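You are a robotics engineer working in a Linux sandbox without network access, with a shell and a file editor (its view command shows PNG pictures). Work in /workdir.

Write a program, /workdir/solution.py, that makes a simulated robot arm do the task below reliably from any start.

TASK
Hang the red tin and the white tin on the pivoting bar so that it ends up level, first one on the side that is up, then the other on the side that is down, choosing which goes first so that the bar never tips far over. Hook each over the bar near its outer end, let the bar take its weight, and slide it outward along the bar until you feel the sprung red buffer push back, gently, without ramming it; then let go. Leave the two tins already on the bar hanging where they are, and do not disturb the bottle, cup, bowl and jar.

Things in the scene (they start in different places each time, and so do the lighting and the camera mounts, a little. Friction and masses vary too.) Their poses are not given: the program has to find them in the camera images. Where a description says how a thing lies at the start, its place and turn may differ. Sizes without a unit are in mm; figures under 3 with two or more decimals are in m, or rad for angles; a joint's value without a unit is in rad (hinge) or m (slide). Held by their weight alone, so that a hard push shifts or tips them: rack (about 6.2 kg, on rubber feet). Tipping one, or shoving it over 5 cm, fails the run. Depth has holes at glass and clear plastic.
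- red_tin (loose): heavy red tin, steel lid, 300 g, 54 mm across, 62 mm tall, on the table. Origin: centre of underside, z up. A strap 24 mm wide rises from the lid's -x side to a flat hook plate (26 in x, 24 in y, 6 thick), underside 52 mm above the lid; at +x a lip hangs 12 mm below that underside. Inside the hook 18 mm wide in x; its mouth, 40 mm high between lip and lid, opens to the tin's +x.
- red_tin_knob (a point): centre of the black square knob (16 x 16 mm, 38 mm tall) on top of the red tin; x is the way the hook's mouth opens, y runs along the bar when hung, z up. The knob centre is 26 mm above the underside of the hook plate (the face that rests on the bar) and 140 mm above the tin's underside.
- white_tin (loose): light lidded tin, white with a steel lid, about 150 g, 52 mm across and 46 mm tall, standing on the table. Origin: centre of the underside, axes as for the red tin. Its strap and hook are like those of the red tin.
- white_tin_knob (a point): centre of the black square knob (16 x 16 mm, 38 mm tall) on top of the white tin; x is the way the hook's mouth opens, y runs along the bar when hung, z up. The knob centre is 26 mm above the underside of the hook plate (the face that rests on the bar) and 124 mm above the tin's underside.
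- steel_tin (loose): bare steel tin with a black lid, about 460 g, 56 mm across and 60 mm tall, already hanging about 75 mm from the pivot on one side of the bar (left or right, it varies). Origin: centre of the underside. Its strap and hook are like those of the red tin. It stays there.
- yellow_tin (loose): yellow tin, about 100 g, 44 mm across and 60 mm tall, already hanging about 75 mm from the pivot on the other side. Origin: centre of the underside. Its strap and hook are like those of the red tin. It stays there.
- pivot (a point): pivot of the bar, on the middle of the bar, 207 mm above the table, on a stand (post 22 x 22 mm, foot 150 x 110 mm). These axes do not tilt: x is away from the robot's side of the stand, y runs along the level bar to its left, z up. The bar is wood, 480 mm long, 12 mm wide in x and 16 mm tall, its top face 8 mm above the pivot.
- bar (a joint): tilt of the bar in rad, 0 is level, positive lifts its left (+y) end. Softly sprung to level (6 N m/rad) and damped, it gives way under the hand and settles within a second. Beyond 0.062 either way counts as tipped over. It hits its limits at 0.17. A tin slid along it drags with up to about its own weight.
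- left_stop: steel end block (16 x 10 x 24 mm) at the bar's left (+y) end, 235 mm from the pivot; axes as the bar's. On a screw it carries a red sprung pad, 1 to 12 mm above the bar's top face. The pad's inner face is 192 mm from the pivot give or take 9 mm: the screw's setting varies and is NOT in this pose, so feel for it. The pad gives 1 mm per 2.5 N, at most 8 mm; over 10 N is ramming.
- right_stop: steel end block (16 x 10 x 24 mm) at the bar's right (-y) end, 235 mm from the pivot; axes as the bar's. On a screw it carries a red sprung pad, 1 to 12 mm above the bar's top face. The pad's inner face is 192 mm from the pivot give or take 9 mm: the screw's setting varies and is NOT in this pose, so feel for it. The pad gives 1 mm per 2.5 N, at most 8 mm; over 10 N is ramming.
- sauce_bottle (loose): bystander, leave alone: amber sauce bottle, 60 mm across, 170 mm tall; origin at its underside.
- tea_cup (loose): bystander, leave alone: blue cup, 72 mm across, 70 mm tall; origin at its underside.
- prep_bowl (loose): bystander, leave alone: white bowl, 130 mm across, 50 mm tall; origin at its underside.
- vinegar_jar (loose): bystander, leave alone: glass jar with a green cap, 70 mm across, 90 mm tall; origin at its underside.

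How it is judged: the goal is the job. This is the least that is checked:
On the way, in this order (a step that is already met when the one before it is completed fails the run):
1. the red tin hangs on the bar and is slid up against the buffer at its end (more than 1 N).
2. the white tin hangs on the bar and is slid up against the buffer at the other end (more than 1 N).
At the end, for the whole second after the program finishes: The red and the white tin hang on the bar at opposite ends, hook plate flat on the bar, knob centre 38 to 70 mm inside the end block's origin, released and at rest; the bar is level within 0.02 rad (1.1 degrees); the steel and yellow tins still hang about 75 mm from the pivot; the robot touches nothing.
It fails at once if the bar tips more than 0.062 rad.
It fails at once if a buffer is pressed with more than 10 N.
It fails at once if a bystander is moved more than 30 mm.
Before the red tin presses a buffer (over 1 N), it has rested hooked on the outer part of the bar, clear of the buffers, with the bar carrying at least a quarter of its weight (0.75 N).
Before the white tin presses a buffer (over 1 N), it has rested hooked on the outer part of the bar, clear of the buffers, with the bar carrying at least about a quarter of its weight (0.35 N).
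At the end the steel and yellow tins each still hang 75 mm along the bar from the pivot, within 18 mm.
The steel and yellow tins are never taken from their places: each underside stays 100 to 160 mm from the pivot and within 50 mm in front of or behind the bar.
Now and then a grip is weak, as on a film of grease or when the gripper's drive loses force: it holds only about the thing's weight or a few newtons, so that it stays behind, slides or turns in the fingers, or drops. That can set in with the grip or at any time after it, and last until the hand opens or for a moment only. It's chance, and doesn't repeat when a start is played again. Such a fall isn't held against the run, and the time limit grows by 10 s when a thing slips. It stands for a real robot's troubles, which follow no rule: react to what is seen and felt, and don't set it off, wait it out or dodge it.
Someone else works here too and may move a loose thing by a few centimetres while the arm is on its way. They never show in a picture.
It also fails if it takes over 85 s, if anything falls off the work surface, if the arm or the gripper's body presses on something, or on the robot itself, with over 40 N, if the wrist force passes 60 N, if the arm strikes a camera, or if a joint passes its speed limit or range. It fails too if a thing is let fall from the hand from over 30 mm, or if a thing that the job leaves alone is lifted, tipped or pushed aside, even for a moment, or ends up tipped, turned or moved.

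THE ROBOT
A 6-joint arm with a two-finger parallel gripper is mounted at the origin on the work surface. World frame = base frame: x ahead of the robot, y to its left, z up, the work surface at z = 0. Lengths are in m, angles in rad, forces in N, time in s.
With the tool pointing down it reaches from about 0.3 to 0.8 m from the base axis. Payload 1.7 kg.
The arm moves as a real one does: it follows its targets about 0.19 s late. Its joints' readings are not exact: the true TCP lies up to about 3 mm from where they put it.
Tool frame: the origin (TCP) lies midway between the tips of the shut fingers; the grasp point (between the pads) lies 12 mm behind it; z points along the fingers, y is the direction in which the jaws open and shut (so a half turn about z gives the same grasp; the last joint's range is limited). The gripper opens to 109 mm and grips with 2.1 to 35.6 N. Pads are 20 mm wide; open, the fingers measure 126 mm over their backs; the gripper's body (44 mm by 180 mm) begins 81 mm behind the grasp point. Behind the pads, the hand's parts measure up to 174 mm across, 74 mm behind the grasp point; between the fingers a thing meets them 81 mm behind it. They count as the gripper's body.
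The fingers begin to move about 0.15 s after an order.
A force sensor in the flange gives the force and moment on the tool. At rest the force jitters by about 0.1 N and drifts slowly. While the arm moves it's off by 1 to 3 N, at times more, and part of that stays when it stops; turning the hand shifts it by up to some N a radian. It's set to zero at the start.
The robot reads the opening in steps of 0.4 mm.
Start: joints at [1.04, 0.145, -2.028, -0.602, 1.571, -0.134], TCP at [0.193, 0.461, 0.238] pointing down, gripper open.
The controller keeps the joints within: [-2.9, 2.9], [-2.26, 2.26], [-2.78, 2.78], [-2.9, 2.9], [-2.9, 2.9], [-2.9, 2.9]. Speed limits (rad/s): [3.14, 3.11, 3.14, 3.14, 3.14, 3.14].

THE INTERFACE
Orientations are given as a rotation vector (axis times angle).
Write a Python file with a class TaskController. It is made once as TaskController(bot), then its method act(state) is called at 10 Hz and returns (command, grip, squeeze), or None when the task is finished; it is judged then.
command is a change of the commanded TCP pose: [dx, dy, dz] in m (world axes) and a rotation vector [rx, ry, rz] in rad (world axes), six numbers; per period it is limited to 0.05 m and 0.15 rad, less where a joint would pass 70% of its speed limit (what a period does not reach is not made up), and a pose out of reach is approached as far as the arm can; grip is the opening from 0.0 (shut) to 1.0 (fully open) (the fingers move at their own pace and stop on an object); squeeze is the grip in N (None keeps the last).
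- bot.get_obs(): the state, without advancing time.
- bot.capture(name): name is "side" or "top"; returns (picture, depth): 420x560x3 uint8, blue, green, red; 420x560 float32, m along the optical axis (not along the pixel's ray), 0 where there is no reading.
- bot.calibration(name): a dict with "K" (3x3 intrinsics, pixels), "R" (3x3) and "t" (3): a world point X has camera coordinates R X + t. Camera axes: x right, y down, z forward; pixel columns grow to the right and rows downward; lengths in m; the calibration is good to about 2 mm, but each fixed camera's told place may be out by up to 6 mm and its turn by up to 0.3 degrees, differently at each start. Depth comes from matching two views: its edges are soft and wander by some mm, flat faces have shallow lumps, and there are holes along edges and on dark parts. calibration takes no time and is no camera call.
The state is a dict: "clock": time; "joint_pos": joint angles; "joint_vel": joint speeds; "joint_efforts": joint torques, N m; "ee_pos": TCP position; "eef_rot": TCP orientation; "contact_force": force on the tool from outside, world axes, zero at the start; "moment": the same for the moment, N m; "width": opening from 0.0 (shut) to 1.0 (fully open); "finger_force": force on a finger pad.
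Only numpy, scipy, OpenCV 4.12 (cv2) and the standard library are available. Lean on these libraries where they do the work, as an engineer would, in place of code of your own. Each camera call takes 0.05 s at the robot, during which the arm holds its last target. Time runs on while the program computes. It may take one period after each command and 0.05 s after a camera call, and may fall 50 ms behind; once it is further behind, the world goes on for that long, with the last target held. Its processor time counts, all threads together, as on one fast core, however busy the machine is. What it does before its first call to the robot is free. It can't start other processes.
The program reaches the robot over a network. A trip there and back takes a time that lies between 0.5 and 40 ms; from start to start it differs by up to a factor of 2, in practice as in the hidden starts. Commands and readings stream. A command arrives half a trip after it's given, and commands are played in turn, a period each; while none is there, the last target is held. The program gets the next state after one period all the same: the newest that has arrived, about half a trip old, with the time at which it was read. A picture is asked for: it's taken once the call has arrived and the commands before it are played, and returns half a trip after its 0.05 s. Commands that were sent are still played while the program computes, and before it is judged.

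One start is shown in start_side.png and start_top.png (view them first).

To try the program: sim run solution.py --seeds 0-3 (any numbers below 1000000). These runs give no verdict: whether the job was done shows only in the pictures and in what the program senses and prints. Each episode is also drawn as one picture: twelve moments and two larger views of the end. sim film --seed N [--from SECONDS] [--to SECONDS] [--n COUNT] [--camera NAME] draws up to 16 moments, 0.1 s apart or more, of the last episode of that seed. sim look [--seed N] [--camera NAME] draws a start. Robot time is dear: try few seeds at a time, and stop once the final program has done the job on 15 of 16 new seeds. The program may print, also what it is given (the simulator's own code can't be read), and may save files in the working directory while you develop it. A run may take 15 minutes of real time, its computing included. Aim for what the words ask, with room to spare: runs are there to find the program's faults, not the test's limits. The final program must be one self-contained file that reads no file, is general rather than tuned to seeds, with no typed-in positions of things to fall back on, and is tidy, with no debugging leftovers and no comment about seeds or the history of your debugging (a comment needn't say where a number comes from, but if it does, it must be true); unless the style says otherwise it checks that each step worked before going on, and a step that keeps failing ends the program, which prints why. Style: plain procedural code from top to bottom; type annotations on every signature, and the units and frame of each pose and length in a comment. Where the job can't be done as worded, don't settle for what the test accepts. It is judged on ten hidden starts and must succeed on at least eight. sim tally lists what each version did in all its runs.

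View /workdir/start_side.png

View /workdir/start_top.png

```bash
cd /workdir; ls -la; sim --help; sim run --help; sim look --help; sim film --help; nproc; python3 -c "import cv2,scipy,numpy;print(cv2.__version__,scipy.__version__,numpy.__version__)"; python3 -c "import matplotlib"
```

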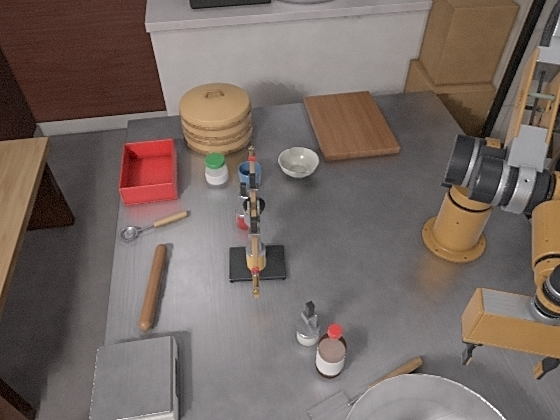

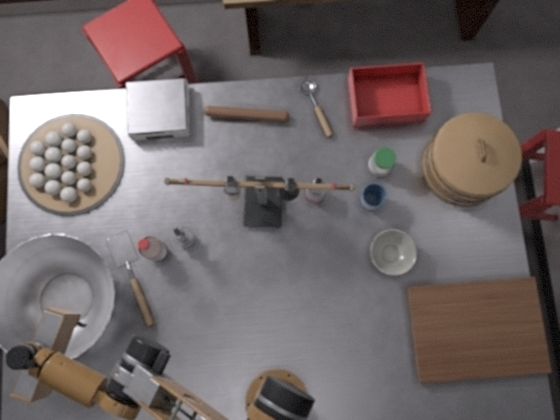

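```text
total 648
drwxr-xr-x  3 agent agent   4096 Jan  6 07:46 .
drwxr-xr-x 23 root  root    4096 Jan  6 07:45 ..
drwxr-xr-x  2 agent agent   4096 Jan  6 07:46 pics
-rw-r--r--  1 agent agent 351970 Jan  1  1970 start_side.png
-rw-r--r--  1 agent agent 298669 Jan  1  1970 start_top.png
usage: sim [-h] {run,look,film,tally} ...

positional arguments:
  {run,look,film,tally}

options:
  -h, --help            show this help message and exit
usage: sim run [-h] [--seeds SEEDS] [--film] program

positional arguments:
  program

options:
  -h, --help     show this help message and exit
  --seeds SEEDS
  --film
usage: sim look [-h] [--seed SEED] [--camera CAMERA]

options:
  -h, --help       show this help message and exit
  --seed SEED
  --camera CAMERA
usage: sim film [-h] [--seed SEED] [--from START] [--to STOP] [--n N]
                [--camera CAMERA]

options:
  -h, --help       show this help message and exit
  --seed SEED
  --from START
  --to STOP
  --n N
  --camera CAMERA
4
4.12.0 1.16.1 2.3.5
Traceback (most recent call last):
  File "<string>", line 1, in <module>
    import matplotlib
ModuleNotFoundError: No module named 'matplotlib'
```

```bash
cd /workdir; mkdir -p dev data; cat > dev/grab.py <<'E'
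import numpy as np, pickle, time, os
class TaskController:
    def __init__(s,bot): s.bot=bot
    def act(s,st):
        d={'st':st}
        for n in('top','side'):
            d[n]=[s.bot.capture(n) for _ in range(4)]; d[n+'_cal']=s.bot.calibration(n)
        k=len(os.listdir('/workdir/data'))
        nm='/workdir/data/g%d.pkl'%int(abs(d['top_cal']['t'][0])*1e6)
        pickle.dump(d,open(nm,'wb'))
        print(nm,st,d['top_cal'],d['side_cal'],s.bot.get_obs()['clock'])
        return None
E
time sim run dev/grab.py --seeds 0-7; ls data pics
```

```text
seed 0: ran (1.87 s)
  peaks (forces smoothed over 0.04 s; joint_speed as a share of its limit): {'wrist_N': 0.07, 'joint_speed': 0.0}
  printed:
    /workdir/data/g65350.pkl {'clock': 0.0, 'joint_pos': array([ 1.03999884,  0.14559678, -2.02911477, -0.6019277 ,  1.57079911,
           -0.13400312]), 'joint_vel': array([ 0.00112057, -0.00070885, -0.00222274, -0.0015886 , -0.00198882,
           -0.00015775]), 'joint_efforts': array([ 2.84328162e-03, -2.42132643e+01,  1.29742845e+01, -3.17449360e+00,
            3.97834218e-04,  2.23441614e-03]), 'ee_pos': array([0.19298248, 0.46076575, 0.23766288]), 'eef_rot': array([ 2.61498403,  1.73954189, -0.00280825]), 'contact_force': array([0., 0., 0.]), 'moment': array([-3.44680031e-05, -4.84975816e-04,  2.93366915e-04]), 'finger_force': 0.0, 'width': 1.0006894649751794} {'K': array([[523.70440962,   0.        , 282.06753143],
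           [  0.        , 523.70440962, 206.35519205],
           [  0.        ,   0.        ,   1.        ]]), 'R': array([[ 1.99072763e-02, -9.99794922e-01,  3.71688474e-03],
           [-9.75798408e-01, -2.02389292e-02, -2.17733445e-01],
           [ 2.17764019e-01,  7.07549658e-04, -9.76001194e-01]]), 't': array([-0.06535077,  0.52972981,  1.43024812])} {'K': array([[449.30164262,   0.        , 277.83843036],
           [  0.        , 449.30164262, 215.72288608],
           [  0.        ,   0.        ,   1.        ]]), 'R': array([[-0.99528802,  0.09694229, -0.00198551],
           [ 0.0725509 ,  0.73096882, -0.67854325],
           [-0.0643282 , -0.67549002, -0.73455777]]), 't': array([0.52027056, 0.09690285, 1.25581881])} 0.5583
seed 1: ran (1.8 s)
  peaks (forces smoothed over 0.04 s; joint_speed as a share of its limit): {'wrist_N': 0.07, 'joint_speed': 0.0}
  printed:
    /workdir/data/g14314.pkl {'clock': 0.0, 'joint_pos': array([ 1.04000025,  0.14559807, -2.02911674, -0.6019291 ,  1.57079951,
           -0.1339994 ]), 'joint_vel': array([-0.00040583,  0.00036716, -0.00189719, -0.00076181,  0.00225868,
            0.00176822]), 'joint_efforts': array([ 4.06251309e-03, -2.42206370e+01,  1.29770672e+01, -3.17365864e+00,
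            6.61076644e-03,  5.22119979e-03]), 'ee_pos': array([0.1929815 , 0.46076564, 0.23766165]), 'eef_rot': array([ 2.61498566,  1.7395386 , -0.00281113]), 'contact_force': array([0., 0., 0.]), 'moment': array([0.00562115, 0.00374721, 0.00211811]), 'finger_force': 0.0, 'width': 1.0006894649751794} {'K': array([[523.70440962,   0.        , 282.06753143],
           [  0.        , 523.70440962, 206.35519205],
           [  0.        ,   0.        ,   1.        ]]), 'R': array([[-0.08955178, -0.99598123, -0.0013655 ],
           [-0.97060666,  0.08757762, -0.22417151],
           [ 0.22339021, -0.01874959, -0.97454875]]), 't': array([-0.01431468,  0.53789259,  1.40868656])} {'K': array([[449.30164262,   0.        , 277.83843036],
           [  0.        , 449.30164262, 215.72288608],
           [  0.        ,   0.        ,   1.        ]]), 'R': array([[-0.99030863,  0.13887733, -0.00137951],
           [ 0.10214588,  0.72158159, -0.68475268],
           [-0.09410119, -0.6782574 , -0.72877422]]), 't': array([0.5029066 , 0.08966998, 1.26648858])} 0.4917
seed 2: ran (1.82 s)
  peaks (forces smoothed over 0.04 s; joint_speed as a share of its limit): {'wrist_N': 0.07, 'joint_speed': 0.0}
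  printed:
    /workdir/data/g85568.pkl {'clock': 0.0, 'joint_pos': array([ 1.04000215,  0.14559812, -2.02911583, -0.60192783,  1.57079798,
           -0.13399827]), 'joint_vel': array([-0.00068109, -0.00101097,  0.00139136,  0.00012646,  0.00118914,
           -0.00178079]), 'joint_efforts': array([ 2.86347946e-03, -2.42255930e+01,  1.29740648e+01, -3.17460569e+00,
            9.07999300e-04, -4.06452061e-03]), 'ee_pos': array([0.19298096, 0.46076589, 0.23766177]), 'eef_rot': array([ 2.6149837 ,  1.73953874, -0.00281066]), 'contact_force': array([0., 0., 0.]), 'moment': array([-8.62909607e-05,  8.16629629e-04,  6.15815056e-04]), 'finger_force': 0.0, 'width': 1.0006894649751794} {'K': array([[523.70440962,   0.        , 282.06753143],
           [  0.        , 523.70440962, 206.35519205],
           [  0.        ,   0.        ,   1.        ]]), 'R': array([[ 1.12429003e-01, -9.93659688e-01, -3.79350774e-04],
           [-9.69128208e-01, -1.09569032e-01, -2.20873594e-01],
           [ 2.19431621e-01,  2.52002375e-02, -9.75302369e-01]]), 't': array([-0.08556848,  0.52079346,  1.41458022])} {'K': array([[449.30164262,   0.        , 277.83843036],
           [  0.        , 449.30164262, 215.72288608],
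           [  0.        ,   0.        ,   1.        ]]), 'R': array([[-0.99599707,  0.08869968,  0.01105418],
           [ 0.05743811,  0.72985725, -0.68118225],
           [-0.06848862, -0.6778206 , -0.73203043]]), 't': array([0.51447063, 0.10577373, 1.2661195 ])} 0.5083
seed 3: ran (1.8 s)
  peaks (forces smoothed over 0.04 s; joint_speed as a share of its limit): {'wrist_N': 0.07, 'joint_speed': 0.0}
  printed:
    /workdir/data/g67941.pkl {'clock': 0.0, 'joint_pos': array([ 1.04000078,  0.14559786, -2.02911724, -0.60192799,  1.5708014 ,
           -0.13400014]), 'joint_vel': array([-0.0010446 ,  0.00108092,  0.00022927,  0.00056585, -0.00058438,
           -0.00126243]), 'joint_efforts': array([-1.84225786e-03, -2.42339196e+01,  1.29727982e+01, -3.16829794e+00,
            3.56113588e-03, -8.20816483e-04]), 'ee_pos': array([0.19298067, 0.46076558, 0.23766131]), 'eef_rot': array([ 2.61498546,  1.73954086, -0.00281442]), 'contact_force': array([0., 0., 0.]), 'moment': array([-0.00442522,  0.00069311,  0.00337345]), 'finger_force': 0.0, 'width': 1.0006894649751794} {'K': array([[523.70440962,   0.        , 282.06753143],
           [  0.        , 523.70440962, 206.35519205],
           [  0.        ,   0.        ,   1.        ]]), 'R': array([[ 0.01470176, -0.99989047, -0.00170219],
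           [-0.98268789, -0.01413434, -0.18472883],
           [ 0.18468454,  0.00438856, -0.98278806]]), 't': array([-0.06794162,  0.51004044,  1.45855144])} {'K': array([[449.30164262,   0.        , 277.83843036],
           [  0.        , 449.30164262, 215.72288608],
           [  0.        ,   0.        ,   1.        ]]), 'R': array([[-0.99218064,  0.12460681,  0.00712153],
           [ 0.08745673,  0.7348143 , -0.67260632],
           [-0.08904433, -0.66672415, -0.73996623]]), 't': array([0.50533325, 0.06532638, 1.27264348])} 0.4917
seed 4: ran (1.82 s)
  peaks (forces smoothed over 0.04 s; joint_speed as a share of its limit): {'wrist_N': 0.07, 'joint_speed': 0.0}
  printed:
    /workdir/data/g47718.pkl {'clock': 0.0, 'joint_pos': array([ 1.04000058,  0.14559813, -2.02911623, -0.60192686,  1.5707998 ,
           -0.13400024]), 'joint_vel': array([-0.00022445,  0.00050075, -0.00064013, -0.00165521, -0.00116711,
            0.00036731]), 'joint_efforts': array([ 1.88295845e-03, -2.42299553e+01,  1.29727730e+01, -3.17237607e+00,
           -4.12015759e-03, -3.09122401e-03]), 'ee_pos': array([0.19298114, 0.46076547, 0.23766139]), 'eef_rot': array([ 2.61498421,  1.73953984, -0.00281386]), 'contact_force': array([0., 0., 0.]), 'moment': array([ 0.000785  , -0.00146821,  0.0068705 ]), 'finger_force': 0.0, 'width': 1.0006894649751794} {'K': array([[523.70440962,   0.        , 282.06753143],
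           [  0.        , 523.70440962, 206.35519205],
           [  0.        ,   0.        ,   1.        ]]), 'R': array([[-2.92039326e-02, -9.99552289e-01, -6.50783602e-03],
           [-9.75417780e-01,  2.99202410e-02, -2.18323005e-01],
           [ 2.18419976e-01, -2.80313685e-05, -9.75854863e-01]]), 't': array([-0.0477187 ,  0.55047997,  1.43188061])} {'K': array([[449.30164262,   0.        , 277.83843036],
           [  0.        , 449.30164262, 215.72288608],
           [  0.        ,   0.        ,   1.        ]]), 'R': array([[-0.99688819,  0.07831185, -0.00901102],
           [ 0.06366939,  0.73250456, -0.67777819],
           [-0.04647746, -0.6762428 , -0.73521121]]), 't': array([0.53399607, 0.09008076, 1.24769323])} 0.5083
seed 5: ran (1.8 s)
  peaks (forces smoothed over 0.04 s; joint_speed as a share of its limit): {'wrist_N': 0.07, 'joint_speed': 0.0}
  printed:
    /workdir/data/g48682.pkl {'clock': 0.0, 'joint_pos': array([ 1.04000089,  0.14559663, -2.0291166 , -0.60193014,  1.57080007,
           -0.13400201]), 'joint_vel': array([ 0.00061658,  0.0023076 , -0.00108841, -0.00264003,  0.00053196,
           -0.00019245]), 'joint_efforts': array([ 2.43909195e-03, -2.42402600e+01,  1.29671415e+01, -3.16978467e+00,
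           -5.62917310e-03,  2.60302797e-03]), 'ee_pos': array([0.19298127, 0.46076612, 0.23766264]), 'eef_rot': array([ 2.61498422,  1.73954376, -0.00280783]), 'contact_force': array([0., 0., 0.]), 'moment': array([-0.0066121 , -0.00232555, -0.0005641 ]), 'finger_force': 0.0, 'width': 1.0006894649751794} {'K': array([[523.70440962,   0.        , 282.06753143],
           [  0.        , 523.70440962, 206.35519205],
           [  0.        ,   0.        ,   1.        ]]), 'R': array([[-3.03264633e-02, -9.99539901e-01, -5.40566895e-04],
           [-9.77021488e-01,  2.97573861e-02, -2.11053334e-01],
           [ 2.10972315e-01, -5.87235571e-03, -9.77474398e-01]]), 't': array([-0.04868241,  0.52861951,  1.44589306])} {'K': array([[449.30164262,   0.        , 277.83843036],
           [  0.        , 449.30164262, 215.72288608],
           [  0.        ,   0.        ,   1.        ]]), 'R': array([[-0.98991234,  0.14111979, -0.0126004 ],
           [ 0.11294867,  0.73234287, -0.67150317],
           [-0.08553458, -0.66615248, -0.74089454]]), 't': array([0.5024353 , 0.07599477, 1.27684184])} 0.4917
seed 6: ran (1.83 s)
  peaks (forces smoothed over 0.04 s; joint_speed as a share of its limit): {'wrist_N': 0.07, 'joint_speed': 0.0}
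  printed:
    /workdir/data/g58606.pkl {'clock': 0.0, 'joint_pos': array([ 1.03999872,  0.1455964 , -2.02911665, -0.6019286 ,  1.57079751,
           -0.13399851]), 'joint_vel': array([-0.00117647,  0.00188113,  0.00015032, -0.00182949, -0.00085548,
            0.00053199]), 'joint_efforts': array([ 1.34645588e-04, -2.42305488e+01,  1.29736928e+01, -3.16710720e+00,
            6.28881566e-03,  2.49956331e-03]), 'ee_pos': array([0.19298258, 0.4607651 , 0.23766241]), 'eef_rot': array([ 2.61498673,  1.73953475, -0.00280799]), 'contact_force': array([0., 0., 0.]), 'moment': array([ 0.00081783, -0.00442493,  0.00305115]), 'finger_force': 0.0, 'width': 1.0006894649751794} {'K': array([[523.70440962,   0.        , 282.06753143],
           [  0.        , 523.70440962, 206.35519205],
           [  0.        ,   0.        ,   1.        ]]), 'R': array([[-0.0108045 , -0.99992008,  0.00656411],
           [-0.97190648,  0.00895782, -0.23519683],
           [ 0.23511924, -0.00892088, -0.97192559]]), 't': array([-0.05860696,  0.54736732,  1.40181389])} {'K': array([[449.30164262,   0.        , 277.83843036],
           [  0.        , 449.30164262, 215.72288608],
           [  0.        ,   0.        ,   1.        ]]), 'R': array([[-0.99469856,  0.10273562, -0.00449176],
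           [ 0.07846877,  0.73006324, -0.67885958],
           [-0.0664638 , -0.6756131 , -0.73425438]]), 't': array([0.51721285, 0.06780597, 1.26312656])} 0.525
seed 7: ran (1.87 s)
  peaks (forces smoothed over 0.04 s; joint_speed as a share of its limit): {'wrist_N': 0.07, 'joint_speed': 0.0}
  printed:
    /workdir/data/g83876.pkl {'clock': 0.0, 'joint_pos': array([ 1.03999923,  0.14559818, -2.02911695, -0.60193068,  1.57079981,
           -0.13400155]), 'joint_vel': array([-8.63403254e-04,  6.14385268e-05,  1.04334075e-04, -4.71155148e-04,
            1.68194277e-03, -1.43365105e-03]), 'joint_efforts': array([ 1.73696741e-03, -2.42242098e+01,  1.29691357e+01, -3.16174528e+00,
           -3.40008534e-03, -7.83350396e-03]), 'ee_pos': array([0.19298205, 0.46076571, 0.23766183]), 'eef_rot': array([ 2.61498537,  1.73954054, -0.00280956]), 'contact_force': array([0., 0., 0.]), 'moment': array([ 0.00521444, -0.00181753, -0.00481451]), 'finger_force': 0.0, 'width': 1.0006894649751794} {'K': array([[523.70440962,   0.        , 282.06753143],
           [  0.        , 523.70440962, 206.35519205],
           [  0.        ,   0.        ,   1.        ]]), 'R': array([[ 0.09030599, -0.99588658,  0.00739872],
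           [-0.9680469 , -0.08952179, -0.23424571],
           [ 0.23394451,  0.01399148, -0.97214927]]), 't': array([-0.08387694,  0.53168923,  1.4161428 ])} {'K': array([[449.30164262,   0.        , 277.83843036],
           [  0.        , 449.30164262, 215.72288608],
           [  0.        ,   0.        ,   1.        ]]), 'R': array([[-0.99238469,  0.12160962, -0.01958887],
           [ 0.1034644 ,  0.73666272, -0.66829871],
           [-0.06684116, -0.66523616, -0.74363507]]), 't': array([0.51132918, 0.06535268, 1.2498155 ])} 0.5583
8 run
data:
g14314.pkl
g47718.pkl
g48682.pkl
g58606.pkl
g65350.pkl
g67941.pkl
g83876.pkl
g85568.pkl

pics:

real	0m20.891s
user	0m0.045s
sys	0m0.004s
```

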